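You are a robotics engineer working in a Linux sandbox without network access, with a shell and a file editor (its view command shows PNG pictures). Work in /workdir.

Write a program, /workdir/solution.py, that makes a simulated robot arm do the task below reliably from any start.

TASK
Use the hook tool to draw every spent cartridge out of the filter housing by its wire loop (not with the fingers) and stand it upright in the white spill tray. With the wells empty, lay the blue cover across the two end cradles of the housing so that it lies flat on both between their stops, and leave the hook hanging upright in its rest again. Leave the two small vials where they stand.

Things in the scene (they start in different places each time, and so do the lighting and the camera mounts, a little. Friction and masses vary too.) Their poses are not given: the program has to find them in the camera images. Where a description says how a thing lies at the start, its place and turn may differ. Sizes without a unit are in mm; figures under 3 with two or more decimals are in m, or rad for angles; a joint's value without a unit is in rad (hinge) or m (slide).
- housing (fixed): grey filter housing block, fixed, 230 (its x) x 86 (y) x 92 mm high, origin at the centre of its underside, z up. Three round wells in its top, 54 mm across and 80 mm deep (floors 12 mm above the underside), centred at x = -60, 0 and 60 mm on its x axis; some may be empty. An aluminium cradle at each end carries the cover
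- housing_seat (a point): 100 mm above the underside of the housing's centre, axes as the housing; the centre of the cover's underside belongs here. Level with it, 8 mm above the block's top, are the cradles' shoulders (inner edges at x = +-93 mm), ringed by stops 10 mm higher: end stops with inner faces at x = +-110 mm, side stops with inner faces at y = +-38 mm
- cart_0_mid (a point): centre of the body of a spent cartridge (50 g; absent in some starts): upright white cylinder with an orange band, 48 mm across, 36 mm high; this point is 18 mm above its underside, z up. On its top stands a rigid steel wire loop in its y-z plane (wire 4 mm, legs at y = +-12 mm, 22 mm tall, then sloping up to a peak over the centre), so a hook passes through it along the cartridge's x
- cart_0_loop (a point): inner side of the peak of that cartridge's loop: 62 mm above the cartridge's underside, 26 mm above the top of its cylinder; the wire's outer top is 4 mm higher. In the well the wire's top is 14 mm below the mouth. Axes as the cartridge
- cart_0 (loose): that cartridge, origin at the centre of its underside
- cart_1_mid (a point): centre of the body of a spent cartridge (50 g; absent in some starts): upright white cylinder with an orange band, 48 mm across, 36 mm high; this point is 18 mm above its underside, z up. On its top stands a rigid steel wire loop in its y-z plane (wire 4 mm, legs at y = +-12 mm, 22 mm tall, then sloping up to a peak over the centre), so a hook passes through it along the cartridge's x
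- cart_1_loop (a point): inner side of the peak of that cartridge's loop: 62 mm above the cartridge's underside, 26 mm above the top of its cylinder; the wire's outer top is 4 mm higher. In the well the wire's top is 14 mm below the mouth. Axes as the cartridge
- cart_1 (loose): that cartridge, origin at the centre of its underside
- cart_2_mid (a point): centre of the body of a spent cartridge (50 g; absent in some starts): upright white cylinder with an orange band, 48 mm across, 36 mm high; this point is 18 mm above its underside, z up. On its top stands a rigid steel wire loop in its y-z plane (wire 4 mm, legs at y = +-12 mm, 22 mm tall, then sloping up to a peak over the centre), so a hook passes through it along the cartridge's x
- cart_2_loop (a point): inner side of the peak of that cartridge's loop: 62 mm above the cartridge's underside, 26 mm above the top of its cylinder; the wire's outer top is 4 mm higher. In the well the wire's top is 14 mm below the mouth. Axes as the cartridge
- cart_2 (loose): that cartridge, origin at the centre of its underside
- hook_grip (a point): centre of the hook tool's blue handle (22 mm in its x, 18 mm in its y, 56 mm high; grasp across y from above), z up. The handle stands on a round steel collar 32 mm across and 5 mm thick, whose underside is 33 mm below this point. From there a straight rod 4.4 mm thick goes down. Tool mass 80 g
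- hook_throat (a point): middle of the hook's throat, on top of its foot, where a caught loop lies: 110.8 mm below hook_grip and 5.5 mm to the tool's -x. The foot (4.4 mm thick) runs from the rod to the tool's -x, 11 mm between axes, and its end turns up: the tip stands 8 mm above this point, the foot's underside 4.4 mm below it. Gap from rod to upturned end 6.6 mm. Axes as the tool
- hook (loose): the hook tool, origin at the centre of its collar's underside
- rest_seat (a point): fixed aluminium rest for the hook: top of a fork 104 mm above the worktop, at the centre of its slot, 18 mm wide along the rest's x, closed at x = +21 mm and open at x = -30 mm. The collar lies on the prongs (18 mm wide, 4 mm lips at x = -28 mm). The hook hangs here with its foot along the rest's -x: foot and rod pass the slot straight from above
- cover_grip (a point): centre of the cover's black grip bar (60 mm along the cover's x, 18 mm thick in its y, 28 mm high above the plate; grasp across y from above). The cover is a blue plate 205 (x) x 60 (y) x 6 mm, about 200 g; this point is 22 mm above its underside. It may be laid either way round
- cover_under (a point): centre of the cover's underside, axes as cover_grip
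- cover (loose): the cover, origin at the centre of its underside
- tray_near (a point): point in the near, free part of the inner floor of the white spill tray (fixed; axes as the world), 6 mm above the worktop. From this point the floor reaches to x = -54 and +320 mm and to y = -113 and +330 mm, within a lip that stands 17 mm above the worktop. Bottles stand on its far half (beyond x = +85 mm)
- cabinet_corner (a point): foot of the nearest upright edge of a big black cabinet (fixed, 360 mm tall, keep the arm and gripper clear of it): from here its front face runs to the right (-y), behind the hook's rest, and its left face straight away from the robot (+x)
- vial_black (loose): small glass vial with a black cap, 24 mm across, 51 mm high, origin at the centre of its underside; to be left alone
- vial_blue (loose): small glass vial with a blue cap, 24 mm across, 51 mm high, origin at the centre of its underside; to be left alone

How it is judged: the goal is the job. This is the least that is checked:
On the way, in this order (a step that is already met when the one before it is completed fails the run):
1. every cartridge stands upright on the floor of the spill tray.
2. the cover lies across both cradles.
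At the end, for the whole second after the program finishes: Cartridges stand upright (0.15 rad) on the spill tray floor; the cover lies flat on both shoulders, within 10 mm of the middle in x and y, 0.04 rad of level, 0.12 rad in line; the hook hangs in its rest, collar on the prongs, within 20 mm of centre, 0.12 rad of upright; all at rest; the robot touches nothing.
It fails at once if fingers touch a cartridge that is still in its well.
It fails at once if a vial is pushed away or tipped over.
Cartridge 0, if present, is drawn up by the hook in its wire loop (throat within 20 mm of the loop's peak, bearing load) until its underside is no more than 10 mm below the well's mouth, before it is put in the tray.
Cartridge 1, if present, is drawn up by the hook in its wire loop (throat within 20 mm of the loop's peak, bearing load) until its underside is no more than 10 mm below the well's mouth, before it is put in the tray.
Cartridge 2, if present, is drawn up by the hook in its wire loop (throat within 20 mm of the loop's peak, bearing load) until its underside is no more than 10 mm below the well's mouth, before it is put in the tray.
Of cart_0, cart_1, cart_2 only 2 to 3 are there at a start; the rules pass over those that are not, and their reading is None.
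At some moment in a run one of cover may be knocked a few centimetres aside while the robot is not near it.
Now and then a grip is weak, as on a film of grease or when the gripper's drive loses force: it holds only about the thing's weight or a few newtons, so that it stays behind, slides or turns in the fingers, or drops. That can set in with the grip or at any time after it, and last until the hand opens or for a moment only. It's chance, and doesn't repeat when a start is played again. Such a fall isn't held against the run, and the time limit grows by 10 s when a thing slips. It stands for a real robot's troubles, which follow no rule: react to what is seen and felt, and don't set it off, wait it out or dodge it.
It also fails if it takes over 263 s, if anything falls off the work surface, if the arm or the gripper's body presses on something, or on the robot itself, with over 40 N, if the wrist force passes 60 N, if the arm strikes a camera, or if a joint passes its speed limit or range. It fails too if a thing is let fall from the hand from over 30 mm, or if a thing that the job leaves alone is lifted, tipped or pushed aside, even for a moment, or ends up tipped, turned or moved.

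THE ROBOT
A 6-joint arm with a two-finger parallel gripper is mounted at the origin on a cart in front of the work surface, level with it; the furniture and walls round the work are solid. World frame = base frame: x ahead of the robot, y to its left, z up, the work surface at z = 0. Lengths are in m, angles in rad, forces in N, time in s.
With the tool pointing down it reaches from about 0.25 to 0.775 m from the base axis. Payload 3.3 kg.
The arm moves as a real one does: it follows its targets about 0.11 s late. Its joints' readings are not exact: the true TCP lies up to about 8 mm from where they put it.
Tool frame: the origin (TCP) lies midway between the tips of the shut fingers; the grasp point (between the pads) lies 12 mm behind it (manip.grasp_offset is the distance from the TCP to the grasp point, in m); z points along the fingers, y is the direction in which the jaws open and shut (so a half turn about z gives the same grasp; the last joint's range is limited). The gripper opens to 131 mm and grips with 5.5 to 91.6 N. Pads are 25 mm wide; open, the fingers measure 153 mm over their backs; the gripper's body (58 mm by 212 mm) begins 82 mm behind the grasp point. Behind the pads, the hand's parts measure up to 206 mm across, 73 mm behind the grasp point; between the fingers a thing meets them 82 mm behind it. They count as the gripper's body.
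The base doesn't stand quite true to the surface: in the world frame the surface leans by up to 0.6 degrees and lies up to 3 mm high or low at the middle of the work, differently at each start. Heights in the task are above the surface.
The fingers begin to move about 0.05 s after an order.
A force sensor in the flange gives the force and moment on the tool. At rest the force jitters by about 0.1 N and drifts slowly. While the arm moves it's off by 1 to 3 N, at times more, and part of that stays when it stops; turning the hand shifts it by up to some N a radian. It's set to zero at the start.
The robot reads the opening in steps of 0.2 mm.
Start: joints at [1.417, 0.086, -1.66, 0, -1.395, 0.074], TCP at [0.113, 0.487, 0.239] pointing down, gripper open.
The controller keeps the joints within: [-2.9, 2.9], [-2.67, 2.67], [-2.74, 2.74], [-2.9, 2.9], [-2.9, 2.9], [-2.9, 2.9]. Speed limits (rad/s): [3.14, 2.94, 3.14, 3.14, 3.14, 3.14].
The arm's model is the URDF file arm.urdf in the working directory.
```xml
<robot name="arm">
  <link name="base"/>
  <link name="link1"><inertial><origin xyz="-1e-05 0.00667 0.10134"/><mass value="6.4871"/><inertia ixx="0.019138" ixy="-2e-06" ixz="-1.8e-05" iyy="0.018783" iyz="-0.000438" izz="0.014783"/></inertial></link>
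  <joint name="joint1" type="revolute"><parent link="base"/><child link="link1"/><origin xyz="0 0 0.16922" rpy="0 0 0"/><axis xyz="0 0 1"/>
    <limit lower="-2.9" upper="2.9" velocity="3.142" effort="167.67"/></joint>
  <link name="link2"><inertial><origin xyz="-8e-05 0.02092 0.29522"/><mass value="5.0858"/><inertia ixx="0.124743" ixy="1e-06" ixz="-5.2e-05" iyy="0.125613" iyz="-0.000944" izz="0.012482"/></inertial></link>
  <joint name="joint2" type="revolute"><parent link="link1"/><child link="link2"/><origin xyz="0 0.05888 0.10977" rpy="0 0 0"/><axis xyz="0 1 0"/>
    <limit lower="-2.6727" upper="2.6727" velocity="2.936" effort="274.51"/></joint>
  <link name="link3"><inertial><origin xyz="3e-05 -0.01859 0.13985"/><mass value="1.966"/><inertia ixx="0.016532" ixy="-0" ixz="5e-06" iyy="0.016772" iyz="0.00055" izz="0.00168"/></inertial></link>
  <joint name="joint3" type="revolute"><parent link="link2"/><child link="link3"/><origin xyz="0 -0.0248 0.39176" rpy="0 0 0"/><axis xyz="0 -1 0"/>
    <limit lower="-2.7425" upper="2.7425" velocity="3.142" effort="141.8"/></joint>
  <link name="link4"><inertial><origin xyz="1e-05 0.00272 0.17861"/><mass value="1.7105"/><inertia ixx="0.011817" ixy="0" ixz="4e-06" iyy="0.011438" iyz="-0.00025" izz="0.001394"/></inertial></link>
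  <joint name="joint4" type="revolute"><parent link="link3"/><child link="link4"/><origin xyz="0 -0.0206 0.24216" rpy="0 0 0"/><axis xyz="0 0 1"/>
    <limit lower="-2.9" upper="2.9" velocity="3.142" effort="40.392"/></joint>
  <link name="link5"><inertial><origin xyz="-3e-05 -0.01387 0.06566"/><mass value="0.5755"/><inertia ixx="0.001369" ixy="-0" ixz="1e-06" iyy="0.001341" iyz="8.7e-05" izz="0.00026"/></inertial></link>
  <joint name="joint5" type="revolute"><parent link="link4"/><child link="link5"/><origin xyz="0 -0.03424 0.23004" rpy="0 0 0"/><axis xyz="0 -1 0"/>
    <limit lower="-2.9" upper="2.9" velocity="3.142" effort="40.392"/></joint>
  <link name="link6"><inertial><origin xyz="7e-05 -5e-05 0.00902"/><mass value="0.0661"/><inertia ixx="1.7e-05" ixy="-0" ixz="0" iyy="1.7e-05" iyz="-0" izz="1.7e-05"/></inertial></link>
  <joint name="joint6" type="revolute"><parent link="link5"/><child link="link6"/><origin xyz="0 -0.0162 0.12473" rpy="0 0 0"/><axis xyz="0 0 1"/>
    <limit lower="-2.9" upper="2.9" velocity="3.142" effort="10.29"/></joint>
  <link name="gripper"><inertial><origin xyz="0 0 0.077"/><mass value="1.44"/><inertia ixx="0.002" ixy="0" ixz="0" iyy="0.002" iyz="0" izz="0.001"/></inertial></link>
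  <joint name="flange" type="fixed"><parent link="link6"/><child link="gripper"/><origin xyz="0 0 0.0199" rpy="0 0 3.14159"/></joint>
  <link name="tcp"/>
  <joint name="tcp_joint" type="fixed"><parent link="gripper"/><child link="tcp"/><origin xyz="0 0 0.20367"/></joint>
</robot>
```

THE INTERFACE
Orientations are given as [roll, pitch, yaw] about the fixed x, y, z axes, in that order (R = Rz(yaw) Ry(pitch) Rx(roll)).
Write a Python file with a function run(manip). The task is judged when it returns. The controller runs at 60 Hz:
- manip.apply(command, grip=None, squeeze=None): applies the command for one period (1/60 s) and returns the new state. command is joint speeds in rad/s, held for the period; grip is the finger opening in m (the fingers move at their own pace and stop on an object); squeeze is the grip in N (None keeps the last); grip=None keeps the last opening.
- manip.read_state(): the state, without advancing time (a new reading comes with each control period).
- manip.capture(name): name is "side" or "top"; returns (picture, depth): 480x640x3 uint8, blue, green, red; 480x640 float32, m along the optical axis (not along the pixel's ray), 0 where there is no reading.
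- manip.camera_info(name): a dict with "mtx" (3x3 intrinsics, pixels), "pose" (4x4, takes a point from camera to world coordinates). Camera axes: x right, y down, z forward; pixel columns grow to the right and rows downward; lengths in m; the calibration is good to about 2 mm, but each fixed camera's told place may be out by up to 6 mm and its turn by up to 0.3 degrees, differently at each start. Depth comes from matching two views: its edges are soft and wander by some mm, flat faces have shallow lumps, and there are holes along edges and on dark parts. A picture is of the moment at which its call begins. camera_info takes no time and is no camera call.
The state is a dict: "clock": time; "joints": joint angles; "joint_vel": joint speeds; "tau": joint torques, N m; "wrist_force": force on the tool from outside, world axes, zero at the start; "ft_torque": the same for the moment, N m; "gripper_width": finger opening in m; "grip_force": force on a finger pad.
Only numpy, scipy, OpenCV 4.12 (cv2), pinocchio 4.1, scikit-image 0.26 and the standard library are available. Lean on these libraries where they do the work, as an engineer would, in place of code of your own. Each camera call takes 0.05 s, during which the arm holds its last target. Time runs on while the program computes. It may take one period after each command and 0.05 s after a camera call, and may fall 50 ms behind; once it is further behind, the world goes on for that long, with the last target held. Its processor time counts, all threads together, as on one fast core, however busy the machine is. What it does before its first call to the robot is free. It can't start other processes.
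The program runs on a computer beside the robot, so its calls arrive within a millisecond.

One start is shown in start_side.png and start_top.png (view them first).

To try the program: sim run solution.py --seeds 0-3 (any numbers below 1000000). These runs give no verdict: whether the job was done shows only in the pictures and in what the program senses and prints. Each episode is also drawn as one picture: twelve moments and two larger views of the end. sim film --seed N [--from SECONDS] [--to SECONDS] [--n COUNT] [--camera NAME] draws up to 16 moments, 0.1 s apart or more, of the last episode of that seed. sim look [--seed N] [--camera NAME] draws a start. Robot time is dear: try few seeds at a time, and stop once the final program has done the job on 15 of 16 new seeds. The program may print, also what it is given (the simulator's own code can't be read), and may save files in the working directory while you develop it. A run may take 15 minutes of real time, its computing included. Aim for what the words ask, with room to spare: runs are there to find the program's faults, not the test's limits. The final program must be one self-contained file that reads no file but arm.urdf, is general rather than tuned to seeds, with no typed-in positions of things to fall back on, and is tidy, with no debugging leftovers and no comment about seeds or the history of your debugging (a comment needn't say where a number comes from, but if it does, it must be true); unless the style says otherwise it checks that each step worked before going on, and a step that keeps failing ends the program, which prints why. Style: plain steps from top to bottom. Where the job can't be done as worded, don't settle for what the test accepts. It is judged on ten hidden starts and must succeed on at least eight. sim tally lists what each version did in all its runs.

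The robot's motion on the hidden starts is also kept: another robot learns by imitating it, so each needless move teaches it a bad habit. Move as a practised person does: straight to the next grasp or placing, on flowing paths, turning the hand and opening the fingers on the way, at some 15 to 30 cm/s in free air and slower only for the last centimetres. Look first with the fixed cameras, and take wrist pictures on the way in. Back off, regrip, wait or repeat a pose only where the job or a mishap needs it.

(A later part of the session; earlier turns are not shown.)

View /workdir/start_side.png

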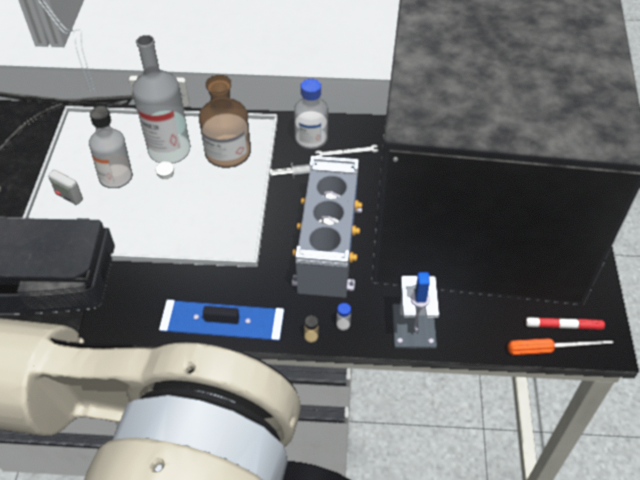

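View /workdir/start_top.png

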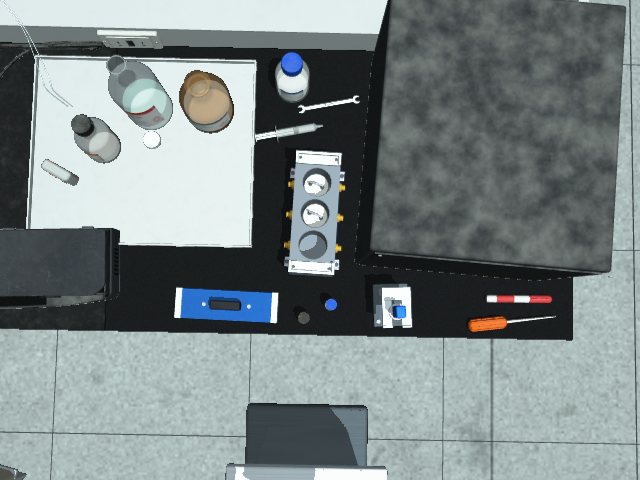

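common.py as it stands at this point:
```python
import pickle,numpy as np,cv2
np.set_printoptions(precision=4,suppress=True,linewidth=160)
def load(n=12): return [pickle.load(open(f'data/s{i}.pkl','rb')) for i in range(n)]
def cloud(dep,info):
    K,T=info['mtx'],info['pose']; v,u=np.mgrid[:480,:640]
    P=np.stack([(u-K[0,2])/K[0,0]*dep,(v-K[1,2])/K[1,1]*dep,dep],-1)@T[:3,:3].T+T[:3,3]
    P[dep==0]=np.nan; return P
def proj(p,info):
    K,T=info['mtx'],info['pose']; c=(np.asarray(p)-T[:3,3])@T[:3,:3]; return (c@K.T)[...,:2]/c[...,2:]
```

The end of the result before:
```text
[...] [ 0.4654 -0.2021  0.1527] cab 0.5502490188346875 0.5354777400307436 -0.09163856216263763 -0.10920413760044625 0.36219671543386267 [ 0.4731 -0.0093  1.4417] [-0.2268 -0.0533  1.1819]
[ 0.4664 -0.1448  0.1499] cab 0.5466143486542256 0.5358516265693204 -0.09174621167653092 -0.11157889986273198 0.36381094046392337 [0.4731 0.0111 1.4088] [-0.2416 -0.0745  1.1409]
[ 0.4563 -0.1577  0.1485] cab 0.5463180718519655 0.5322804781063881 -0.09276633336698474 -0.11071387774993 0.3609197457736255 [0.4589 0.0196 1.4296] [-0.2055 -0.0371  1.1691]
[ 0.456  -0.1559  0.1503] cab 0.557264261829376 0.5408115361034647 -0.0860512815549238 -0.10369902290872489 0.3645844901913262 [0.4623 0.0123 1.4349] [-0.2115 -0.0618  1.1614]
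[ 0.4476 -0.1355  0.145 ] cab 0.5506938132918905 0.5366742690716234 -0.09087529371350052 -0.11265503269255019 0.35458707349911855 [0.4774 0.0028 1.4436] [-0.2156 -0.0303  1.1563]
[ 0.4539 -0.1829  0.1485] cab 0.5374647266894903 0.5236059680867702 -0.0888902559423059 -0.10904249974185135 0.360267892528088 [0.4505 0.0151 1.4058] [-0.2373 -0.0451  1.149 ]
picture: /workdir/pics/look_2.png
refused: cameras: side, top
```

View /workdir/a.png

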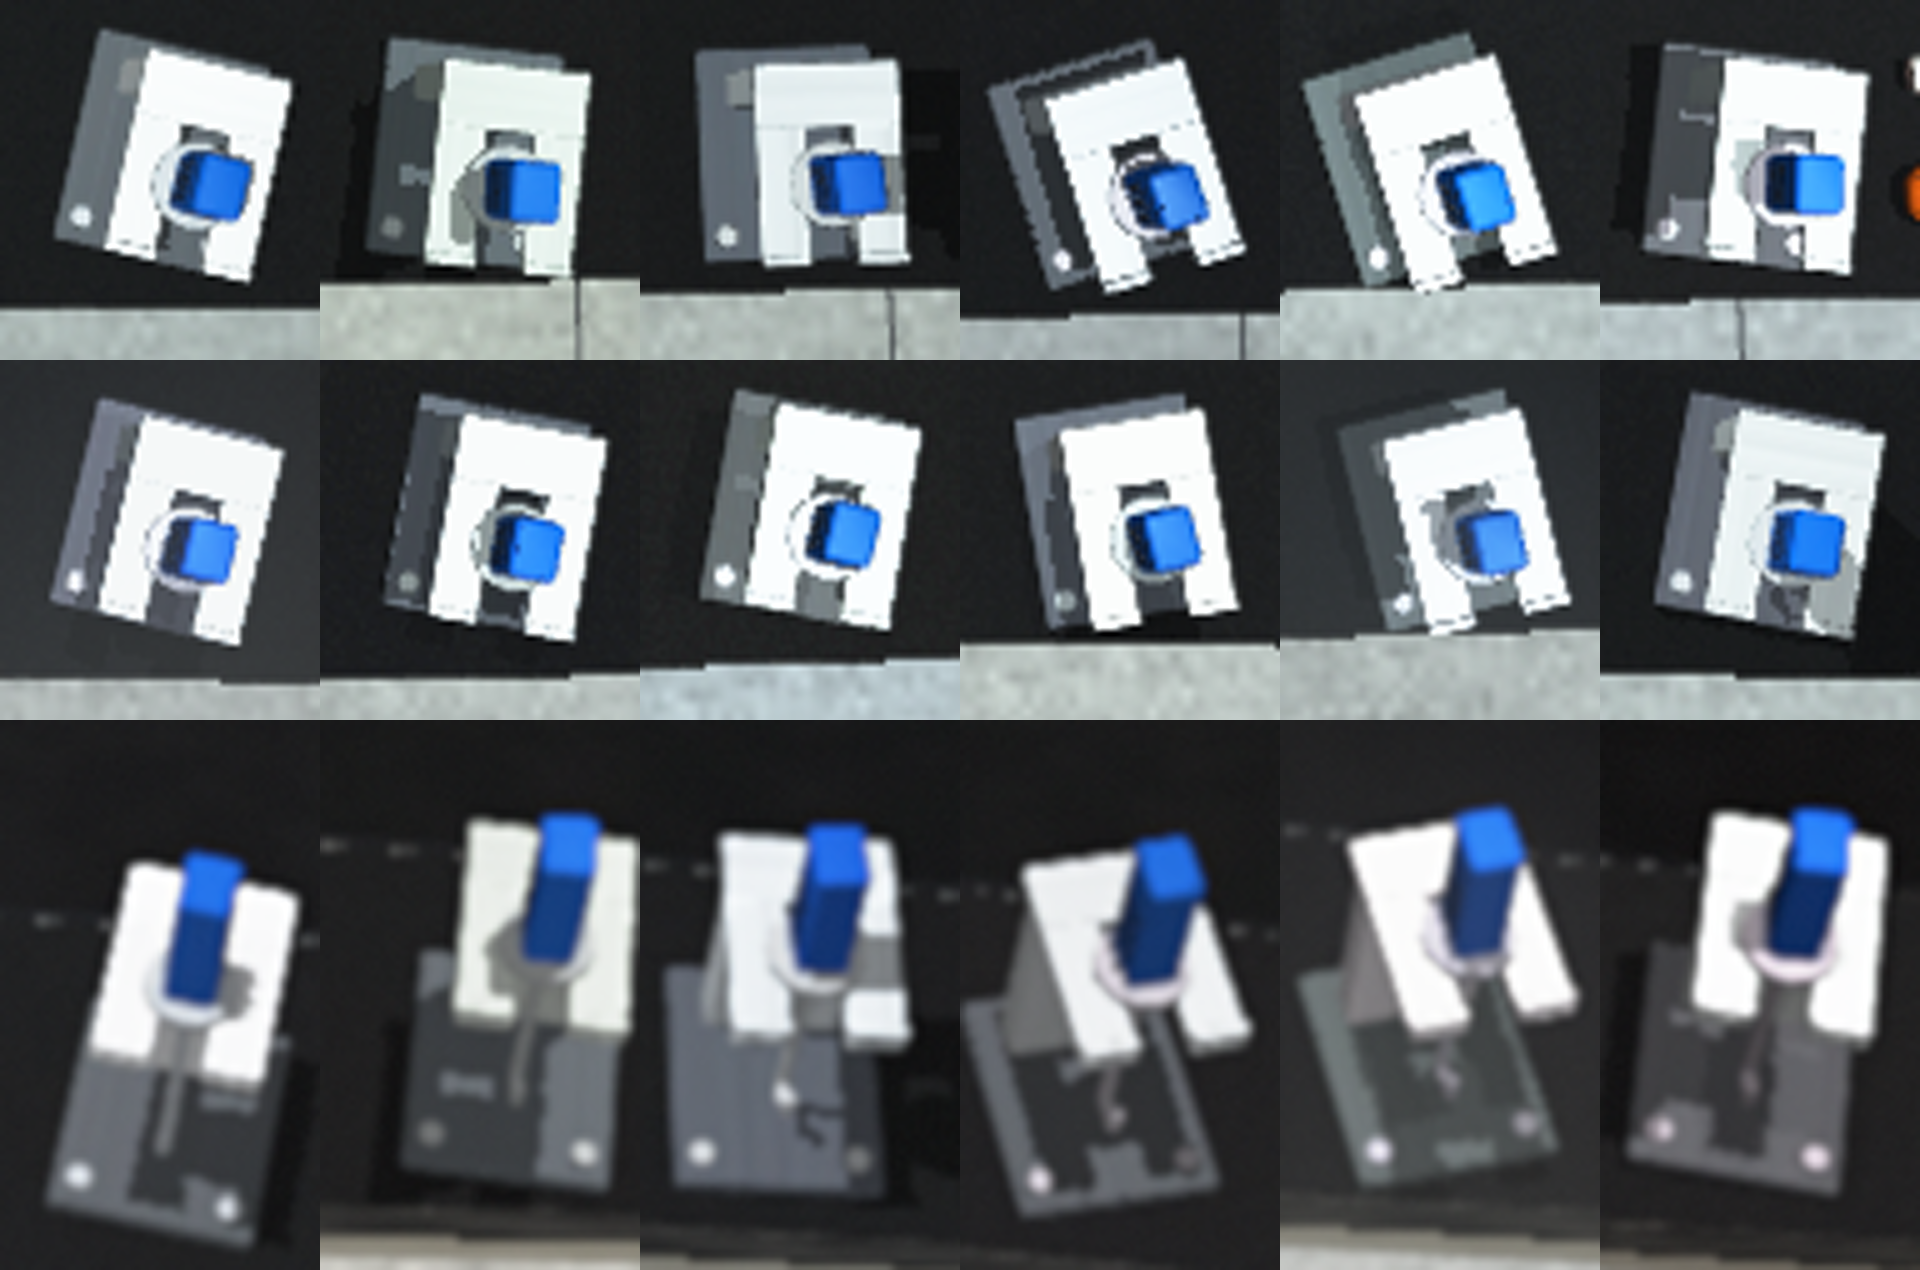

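```bash
cd /workdir; cat > exp1.py <<'E'
import numpy as np, pickle, pinocchio as pin
from scipy.spatial.transform import Rotation as Rot
model=pin.buildModelFromUrdf("arm.urdf"); data=model.createData(); TCP=model.getFrameId("tcp")
def fk(q):
    pin.framesForwardKinematics(model,data,np.asarray(q,float)); return data.oMf[TCP].homogeneous.copy()
def ik(T,q):
    q=q.copy()
    for _ in range(10):
        F=fk(q); e=np.r_[T[:3,3]-F[:3,3],pin.log3(T[:3,:3]@F[:3,:3].T)]
        if np.abs(e).max()<1e-6: break
        J=pin.computeFrameJacobian(model,data,q,TCP,pin.LOCAL_WORLD_ALIGNED)
        q+=J.T@np.linalg.solve(J@J.T+1e-6*np.eye(6),e)
    return q
def pose(v):
    T=np.eye(4);T[:3,3]=v[:3];T[:3,:3]=Rot.from_euler('ZXY',v[3:]).as_matrix()@np.diag([1,-1,-1]);return T
def run(m):
    s=m.read_state(); q=np.array(s['joints']); F=fk(q); print(F)
    cur=np.r_[F[:3,3],Rot.from_matrix(F[:3,:3]@np.diag([1,-1,-1])).as_euler('ZXY')]; print(cur)
    log=[];pics=[]
    def move(pts,v=.25,g=None):
        nonlocal q,cur
        P=np.array([cur]+pts); d=np.diff(P,axis=0)
        t=np.r_[0,np.cumsum(np.maximum(np.linalg.norm(d[:,:3],axis=1)/v,np.linalg.norm(d[:,3:],axis=1)/1.2))]
        w=np.hanning(27);w/=w.sum()
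        tt=np.arange(-26,t[-1]*60+27)/60
        X=np.array([np.convolve(np.interp(tt,t,c),w,'valid') for c in P.T]).T
        for x in list(X)+[X[-1]]*30:
            qn=ik(pose(x),q); s=m.apply((qn-q)*60,g); q=qn
            log.append(np.r_[s['clock'],x[:3],fk(s['joints'])[:3,3],s['wrist_force'],s['ft_torque']])
        cur=P[-1]; print(q.round(2),((s['joints']-q)*1000).round(2),s['wrist_force'].round(2),s['ft_torque'].round(3))
        pics.append((fk(s['joints']),m.capture('top'),m.capture('side')))
    y0=0 if abs(cur[3])<1.57 else np.sign(cur[3])*np.pi; sg=1 if y0==0 else -1
    move([[.42,.2,.28,y0,0,0]],g=.05)
    move([[.44,0,.26,y0,0,0]])
    move([[.46,-.178,.21,y0,0,0]])
    move([[.44,-.178,.24,y0,0,-.6*sg]],g=.018)
    move([[.44,.06,.24,y0,0,-.6*sg],[.62,.06,.22,y0,0,-.6*sg]])
    move([[.62,.06,.22,y0,0,0]])
    move([[.62,.06,.19,y0,0,0]],.02)
    move([[.60,.06,.19,y0,0,0]],.02)
    move([[.62,.22,.18,y0,0,0]])
    move([[.62,.22,.18,y0,0,-.6*sg]])
    pickle.dump((np.array(log),pics,m.camera_info('top'),m.camera_info('side')),open('data/e1.pkl','wb'))
E
sim run exp1.py --seeds 0; cat > v4.py <<'E'
from common import *
log,pics,ti,si=pickle.load(open('data/e1.pkl','rb'))
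o=[]
for k in (0,1,2,3,4,5,8,9):
    F,t,s=pics[k]; r=[]
    for im,i in((t[0],ti),(s[0],si)):
        im=im.copy()
        for p in (F[:3,3],F[:3,3]-[0,0,.1]): cv2.circle(im,tuple(map(int,proj(p,i))),2,(0,0,255),-1)
        r.append(im[:440,50:530])
    o.append(np.hstack(r))
cv2.imwrite('a.png',np.vstack([np.hstack(o[i:i+2]) for i in range(0,8,2)]))
for r in log[::12]: print(r[0].round(2),r[1:4].round(3),((r[4:7]-r[1:4])*1e3).round(1),r[7:10].round(2),r[10:].round(3))
E
python3 v4.py
```

View /workdir/a.png

```text
seed 0: ran (21.42 s)
  peaks (forces smoothed over 0.04 s; joint_speed as a share of its limit): {'wrist_N': 2.34, 'joint_speed': 0.5}
  printed:
    [[ 2.25845033e-01  9.74163210e-01 -2.47396701e-04  1.12835910e-01]
     [ 9.74162832e-01 -2.25845163e-01 -8.59298522e-04  4.86860120e-01]
     [-8.92970355e-04 -4.69363681e-05 -9.99999600e-01  2.38075121e-01]
     [ 0.00000000e+00  0.00000000e+00  0.00000000e+00  1.00000000e+00]]
    [1.12835910e-01 4.86860120e-01 2.38075121e-01 1.34298580e+00
     4.69363681e-05 8.92970475e-04]
    [ 0.52 -0.02 -1.68 -0.   -1.48  0.52] [ 0.37 -0.83  0.13  0.12  0.15  0.01] [ 5.21 -5.7  -0.32] [-0.202 -0.166 -0.064]
    [ 0.08 -0.08 -1.78 -0.   -1.44  0.08] [-0.18 -0.53  0.65  0.12 -0.39  0.03] [ 5.04 -5.75 -0.29] [-0.193 -0.177 -0.062]
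    [-0.29  0.08 -1.72 -0.   -1.33 -0.29] [ 0.4   0.28  0.15 -0.34 -0.03 -0.05] [ 5.17 -5.79 -0.47] [-0.196 -0.18  -0.057]
    [-0.52 -0.42 -2.19  0.37 -0.88 -0.69] [ 0.29 -0.4   1.18 -0.58 -0.08 -0.01] [ 4.62 -5.87  3.78] [-0.108  0.519 -0.167]
    [ 0.22 -0.04 -1.99 -0.22 -0.62  0.37] [ 0.21 -0.37 -0.2  -0.22 -0.25  0.08] [ 4.5  -5.7   3.86] [-0.11   0.539 -0.159]
    [ 0.16  0.41 -1.31  0.   -1.42  0.16] [-0.33 -0.52  0.62 -0.1   0.66 -0.01] [ 5.65 -5.93 -0.15] [-0.212 -0.199 -0.063]
    [ 0.16  0.42 -1.36  0.   -1.36  0.16] [-0.33 -0.34  0.51 -0.1  -0.   -0.02] [ 5.13 -6.08  0.59] [-0.195 -0.178 -0.062]
    [ 0.16  0.37 -1.43  0.   -1.34  0.16] [ 0.01 -0.51  0.58 -0.1   0.02  0.  ] [ 5.22 -6.12 -0.02] [-0.189 -0.187 -0.058]
    [ 0.4   0.52 -1.25  0.   -1.38  0.4 ] [ 0.54 -0.88  0.26 -0.1   0.23  0.07] [ 5.34 -6.46 -0.18] [-0.218 -0.184 -0.074]
    [ 0.54  0.12 -1.94 -0.53 -0.62  0.91] [-0.45  1.19  1.66  0.63 -0.72  0.02] [ 4.31 -5.79  3.61] [-0.12   0.544 -0.165]
seed 0 drawn, picture: /workdir/pics/film_13_0.png
1 run
0.02 [0.113 0.487 0.238] [-0. -0. -0.] [0.15 0.05 0.01] [-0.002  0.001 -0.004]
0.22 [0.117 0.483 0.239] [-4.3  4.1 -0.5] [-0.88  0.4  -0.59] [0.023 0.069 0.   ]
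0.42 [0.146 0.456 0.243] [-17.4  18.8  -1.2] [-1.36  1.15 -0.39] [0.087 0.062 0.008]
0.62 [0.183 0.422 0.248] [-18.5  19.5  -1. ] [ 0.49  0.11 -0.3 ] [-0.003 -0.036 -0.009]
0.82 [0.219 0.388 0.253] [-18.1  19.4  -0.8] [ 0.87 -0.71  0.31] [-0.021 -0.065 -0.013]
1.02 [0.255 0.354 0.258] [-17.9  19.4  -0.7] [ 3.34 -1.2  -0.32] [-0.051 -0.085 -0.02 ]
1.22 [0.292 0.32  0.262] [-17.8  19.3  -0.7] [ 4.25 -1.62 -0.69] [-0.071 -0.122 -0.038]
1.42 [0.328 0.286 0.267] [-19.2  17.3  -3.3] [ 3.57 -2.79 -1.41] [-0.109 -0.126 -0.041]
1.62 [0.364 0.252 0.272] [-19.3  17.3  -0.8] [ 4.29 -3.34  0.68] [-0.126 -0.143 -0.05 ]
1.82 [0.4   0.218 0.277] [-18.9  16.9  -0.7] [ 4.8  -4.52 -0.72] [-0.17  -0.167 -0.059]
2.02 [0.419 0.201 0.28 ] [-7.2  6.1  0.8] [ 5.95 -6.55  0.26] [-0.287 -0.246 -0.073]
2.22 [0.42 0.2  0.28] [-0.4 -0.   0.9] [ 4.84 -5.72 -0.24] [-0.207 -0.175 -0.057]
2.42 [0.42 0.2  0.28] [-0.2  0.1  0.7] [ 4.71 -5.76 -0.57] [-0.203 -0.167 -0.054]
2.62 [0.42 0.2  0.28] [-0.   0.2  0.5] [ 4.99 -5.7  -0.26] [-0.199 -0.173 -0.069]
2.92 [0.42  0.198 0.28 ] [-0.2  2.4  0.6] [ 4.8  -5.2  -0.31] [-0.159 -0.147 -0.059]
3.12 [0.423 0.167 0.277] [-0.8 21.1  2.4] [ 5.66 -3.99 -0.23] [-0.031 -0.198 -0.057]
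3.32 [0.428 0.117 0.272] [-2.9 25.5  2.7] [ 5.56 -6.55 -0.07] [-0.17  -0.18  -0.063]
3.52 [0.433 0.068 0.267] [-2.9 25.3  3.1] [ 5.32 -5.35 -0.69] [-0.194 -0.177 -0.051]
3.72 [0.438 0.02  0.262] [-2.8 23.6  2.9] [ 4.93 -6.   -0.74] [-0.21  -0.189 -0.064]
3.92 [0.44 0.   0.26] [-1.1  5.7  3.3] [ 5.09 -6.99 -0.63] [-0.317 -0.172 -0.06 ]
4.12 [0.44 0.   0.26] [-0.  -0.   1.7] [ 5.29 -5.97 -0.09] [-0.192 -0.178 -0.071]
4.32 [0.44 0.   0.26] [ 0.1 -0.   0.8] [ 5.29 -5.43 -0.12] [-0.193 -0.181 -0.052]
4.52 [0.44 0.   0.26] [ 0.1 -0.   0.5] [ 5.04 -5.75 -0.29] [-0.193 -0.177 -0.062]
4.82 [ 0.44  -0.004  0.259] [-0.2  4.2  1.5] [ 5.05 -5.15 -0.1 ] [-0.141 -0.154 -0.066]
5.02 [ 0.444 -0.04   0.249] [-1.8 22.4  6.8] [ 5.27 -4.78  0.33] [-0.08  -0.177 -0.065]
5.22 [ 0.45  -0.088  0.235] [-3.  25.3  6.8] [ 6.08 -6.37  0.52] [-0.196 -0.197 -0.061]
5.42 [ 0.455 -0.136  0.222] [-5.4 25.5  4.2] [ 4.63 -5.23 -1.04] [-0.188 -0.168 -0.061]
5.62 [ 0.459 -0.173  0.211] [-4.3 17.   1.8] [ 4.79 -6.41  0.02] [-0.281 -0.193 -0.064]
5.82 [ 0.46  -0.178  0.21 ] [-2.   1.2 -2. ] [ 5.29 -6.28 -0.41] [-0.258 -0.186 -0.069]
6.02 [ 0.46  -0.178  0.21 ] [-0.5  0.2 -0.6] [ 4.99 -5.47 -0.22] [-0.195 -0.173 -0.062]
6.22 [ 0.46  -0.178  0.21 ] [-0.   0.1 -0.2] [ 5.02 -5.85 -0.32] [-0.197 -0.178 -0.058]
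6.52 [ 0.46  -0.178  0.21 ] [ 0.2  0.  -0. ] [ 5.1  -5.75 -0.33] [-0.192 -0.179 -0.061]
6.72 [ 0.457 -0.178  0.215] [ 5.9 -1.9 -2.2] [ 6.5  -6.26  0.17] [-0.204 -0.256 -0.077]
6.92 [ 0.449 -0.178  0.226] [ 7.3 -1.2 -5.7] [ 4.82 -5.89  1.45] [-0.174  0.039 -0.099]
7.12 [ 0.442 -0.178  0.237] [ 5.2 -0.4 -2.5] [ 4.39 -5.47  3.15] [-0.143  0.36  -0.138]
7.32 [ 0.44  -0.178  0.24 ] [ 0.5 -0.6  2.8] [ 3.64 -5.85  3.23] [-0.107  0.586 -0.155]
7.52 [ 0.44  -0.178  0.24 ] [ 1.  -1.3  3.8] [ 4.79 -5.78  3.6 ] [-0.107  0.526 -0.168]
7.72 [ 0.44  -0.178  0.24 ] [ 0.7 -0.6  1.8] [ 4.8  -5.6   3.48] [-0.105  0.524 -0.162]
8.02 [ 0.44  -0.178  0.24 ] [ 0.3 -0.1  0.7] [ 4.63 -6.03  4.  ] [-0.108  0.525 -0.155]
8.22 [ 0.44  -0.168  0.24 ] [ 0.2 -9.2 -0.6] [ 4.05 -7.06  4.1 ] [-0.203  0.52  -0.219]
8.42 [ 0.44  -0.124  0.24 ] [ -0.3 -26.6  -2.8] [ 4.11 -7.36  3.89] [-0.198  0.534 -0.222]
8.62 [ 0.44  -0.074  0.24 ] [ -0.4 -27.2  -2. ] [ 4.35 -7.38  3.28] [-0.124  0.519 -0.164]
8.82 [ 0.44  -0.024  0.24 ] [ -0.4 -27.   -1.7] [ 4.11 -5.82  2.77] [-0.12   0.53  -0.173]
9.02 [0.44  0.026 0.24 ] [ -0.1 -26.7  -1.4] [ 4.09 -6.31  3.81] [-0.133  0.558 -0.169]
9.22 [0.458 0.058 0.238] [-14.5 -13.4   0.6] [ 1.97 -5.7   2.93] [-0.042  0.706 -0.118]
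9.42 [0.506 0.06  0.233] [-28.1   0.8   1. ] [ 3.68 -5.37  4.12] [-0.073  0.569 -0.128]
9.62 [0.555 0.06  0.227] [-28.5   0.7   0.2] [ 5.21 -5.91  3.94] [-0.119  0.541 -0.167]
9.82 [0.603 0.06  0.222] [-26.2   0.6  -0.1] [ 4.7  -5.67  3.19] [-0.109  0.507 -0.164]
10.02 [0.62 0.06 0.22] [-7.4  0.6 -3.4] [ 5.04 -5.42  2.89] [-0.111  0.45  -0.149]
10.22 [0.62 0.06 0.22] [-1.8  0.3 -2.2] [ 4.08 -6.06  3.27] [-0.12   0.543 -0.158]
10.42 [0.62 0.06 0.22] [-0.7  0.2 -0.7] [ 4.03 -5.85  3.85] [-0.116  0.535 -0.154]
10.72 [0.62 0.06 0.22] [0.  0.  0.3] [ 4.21 -5.83  3.8 ] [-0.109  0.534 -0.166]
10.92 [0.62 0.06 0.22] [1.2 0.6 2.1] [ 4.76 -5.69  3.4 ] [-0.103  0.534 -0.158]
11.12 [0.62 0.06 0.22] [-0.6  0.1  4. ] [ 2.95 -6.44  2.32] [-0.152  0.534 -0.153]
11.32 [0.62 0.06 0.22] [2.5 0.4 5.6] [ 4.54 -6.51  1.93] [-0.174  0.159 -0.108]
11.52 [0.62 0.06 0.22] [4.7 0.5 3.2] [ 5.97 -6.05  0.54] [-0.189 -0.16  -0.069]
11.72 [0.62 0.06 0.22] [3.2 0.2 0.7] [ 4.94 -6.17  0.45] [-0.196 -0.143 -0.069]
11.92 [0.62 0.06 0.22] [ 1.  -0.1  0.6] [ 5.77 -5.97 -0.09] [-0.195 -0.179 -0.073]
12.12 [0.62 0.06 0.22] [ 0.6 -0.2  0.6] [ 5.77 -5.85 -0.25] [-0.202 -0.181 -0.061]
12.42 [0.62 0.06 0.22] [ 0.4 -0.2  0.8] [ 5.31 -5.85 -0.4 ] [-0.186 -0.201 -0.052]
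12.62 [0.62  0.06  0.217] [ 0.4 -0.2  3.3] [ 5.74 -5.83  0.17] [-0.192 -0.202 -0.064]
12.82 [0.62  0.06  0.213] [-0.3 -0.3  4.3] [ 5.33 -5.91 -0.18] [-0.18  -0.196 -0.073]
13.02 [0.62  0.06  0.209] [ 0.2 -0.2  4.8] [ 5.62 -6.2   0.33] [-0.194 -0.168 -0.071]
13.22 [0.62  0.06  0.205] [ 0.2 -0.2  3.3] [ 5.1  -6.07  0.26] [-0.199 -0.172 -0.069]
13.42 [0.62  0.06  0.201] [ 0.2 -0.2  2.6] [ 4.87 -5.54  0.31] [-0.183 -0.171 -0.056]
13.62 [0.62  0.06  0.197] [ 0.3 -0.2  2.5] [ 5.16 -5.89  0.03] [-0.202 -0.178 -0.074]
13.82 [0.62  0.06  0.193] [ 0.3 -0.2  2.5] [ 5.24 -6.12  0.23] [-0.196 -0.176 -0.058]
14.02 [0.62 0.06 0.19] [ 0.2 -0.2  1.6] [ 5.07 -5.8   0.29] [-0.187 -0.176 -0.059]
14.22 [0.62 0.06 0.19] [ 0.2 -0.2  0.5] [ 4.98 -5.97  0.29] [-0.192 -0.185 -0.063]
14.42 [0.62 0.06 0.19] [ 0.3 -0.2  0.5] [ 5.08 -5.49  0.51] [-0.187 -0.166 -0.052]
14.62 [0.62 0.06 0.19] [ 0.3 -0.2  0.5] [ 5.09 -5.87  0.42] [-0.2   -0.164 -0.055]
14.92 [0.62 0.06 0.19] [ 0.3 -0.2  0.5] [ 5.19 -6.01  0.23] [-0.197 -0.175 -0.084]
15.12 [0.618 0.06  0.19 ] [ 1.5 -0.3 -0.3] [ 5.1  -5.9   0.47] [-0.202 -0.184 -0.07 ]
15.32 [0.614 0.06  0.19 ] [ 1.7 -0.5 -2.7] [ 5.39 -6.17 -0.25] [-0.214 -0.193 -0.067]
15.52 [0.61 0.06 0.19] [ 2.2 -0.1 -0.2] [ 4.89 -6.32  0.03] [-0.201 -0.191 -0.071]
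15.72 [0.606 0.06  0.19 ] [ 2.2 -0.   0.4] [ 5.9  -5.65  0.06] [-0.184 -0.194 -0.064]
15.92 [0.602 0.06  0.19 ] [2.2 0.  0.4] [ 5.42 -5.72 -0.31] [-0.186 -0.194 -0.077]
16.12 [0.6  0.06 0.19] [1.  0.  0.5] [ 5.31 -5.8  -0.09] [-0.183 -0.173 -0.068]
16.32 [0.6  0.06 0.19] [0.3 0.  0.6] [ 5.17 -5.79  0.  ] [-0.2   -0.178 -0.061]
16.52 [0.6  0.06 0.19] [0.3 0.  0.6] [ 5.16 -5.79  0.32] [-0.181 -0.184 -0.066]
16.72 [0.6  0.06 0.19] [0.3 0.  0.6] [ 5.3  -5.65  0.31] [-0.199 -0.188 -0.055]
17.02 [0.6   0.061 0.19 ] [ 0.1 -1.3  0.7] [ 5.45 -6.07  0.03] [-0.225 -0.183 -0.07 ]
17.22 [0.604 0.089 0.188] [ -3.6 -19.1   2.3] [ 4.58 -8.14 -0.32] [-0.372 -0.113 -0.069]
17.42 [0.61  0.138 0.185] [ -2.2 -25.    3.1] [ 4.66 -6.14 -1.07] [-0.209 -0.17  -0.055]
17.62 [0.616 0.188 0.182] [ -2.1 -24.    2.7] [ 5.45 -5.6  -0.33] [-0.21  -0.16  -0.075]
17.82 [0.62  0.218 0.18 ] [-0.6 -9.9  1.6] [ 5.21 -4.92  0.09] [-0.069 -0.185 -0.065]
18.02 [0.62 0.22 0.18] [0.2 0.4 0.1] [ 5.03 -5.98 -0.16] [-0.197 -0.18  -0.063]
18.22 [0.62 0.22 0.18] [-0.2  0.3  0.1] [ 5.26 -6.3   0.03] [-0.205 -0.169 -0.074]
18.42 [0.62 0.22 0.18] [0.1 0.4 0.7] [ 5.27 -6.34 -0.11] [-0.206 -0.18  -0.057]
18.72 [0.62 0.22 0.18] [0.2 0.4 0.8] [ 5.2  -6.29  0.16] [-0.206 -0.176 -0.053]
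18.92 [0.62 0.22 0.18] [ 3.   0.1 -2.5] [ 6.54 -5.81  0.27] [-0.199 -0.203 -0.068]
19.12 [0.62 0.22 0.18] [ 2.2 -1.5 -1.8] [ 4.7  -5.97  2.44] [-0.165  0.155 -0.101]
19.32 [0.62 0.22 0.18] [ 1.1 -3.   0.3] [ 4.14 -6.27  2.84] [-0.137  0.439 -0.164]
19.52 [0.62 0.22 0.18] [-1.3 -2.9 -1.2] [ 4.02 -5.9   3.69] [-0.112  0.578 -0.16 ]
19.72 [0.62 0.22 0.18] [ 1.  -0.8  0.4] [ 4.12 -6.03  4.11] [-0.121  0.537 -0.171]
19.92 [0.62 0.22 0.18] [ 0.9 -0.1  0.2] [ 4.42 -6.16  3.64] [-0.121  0.532 -0.167]
```

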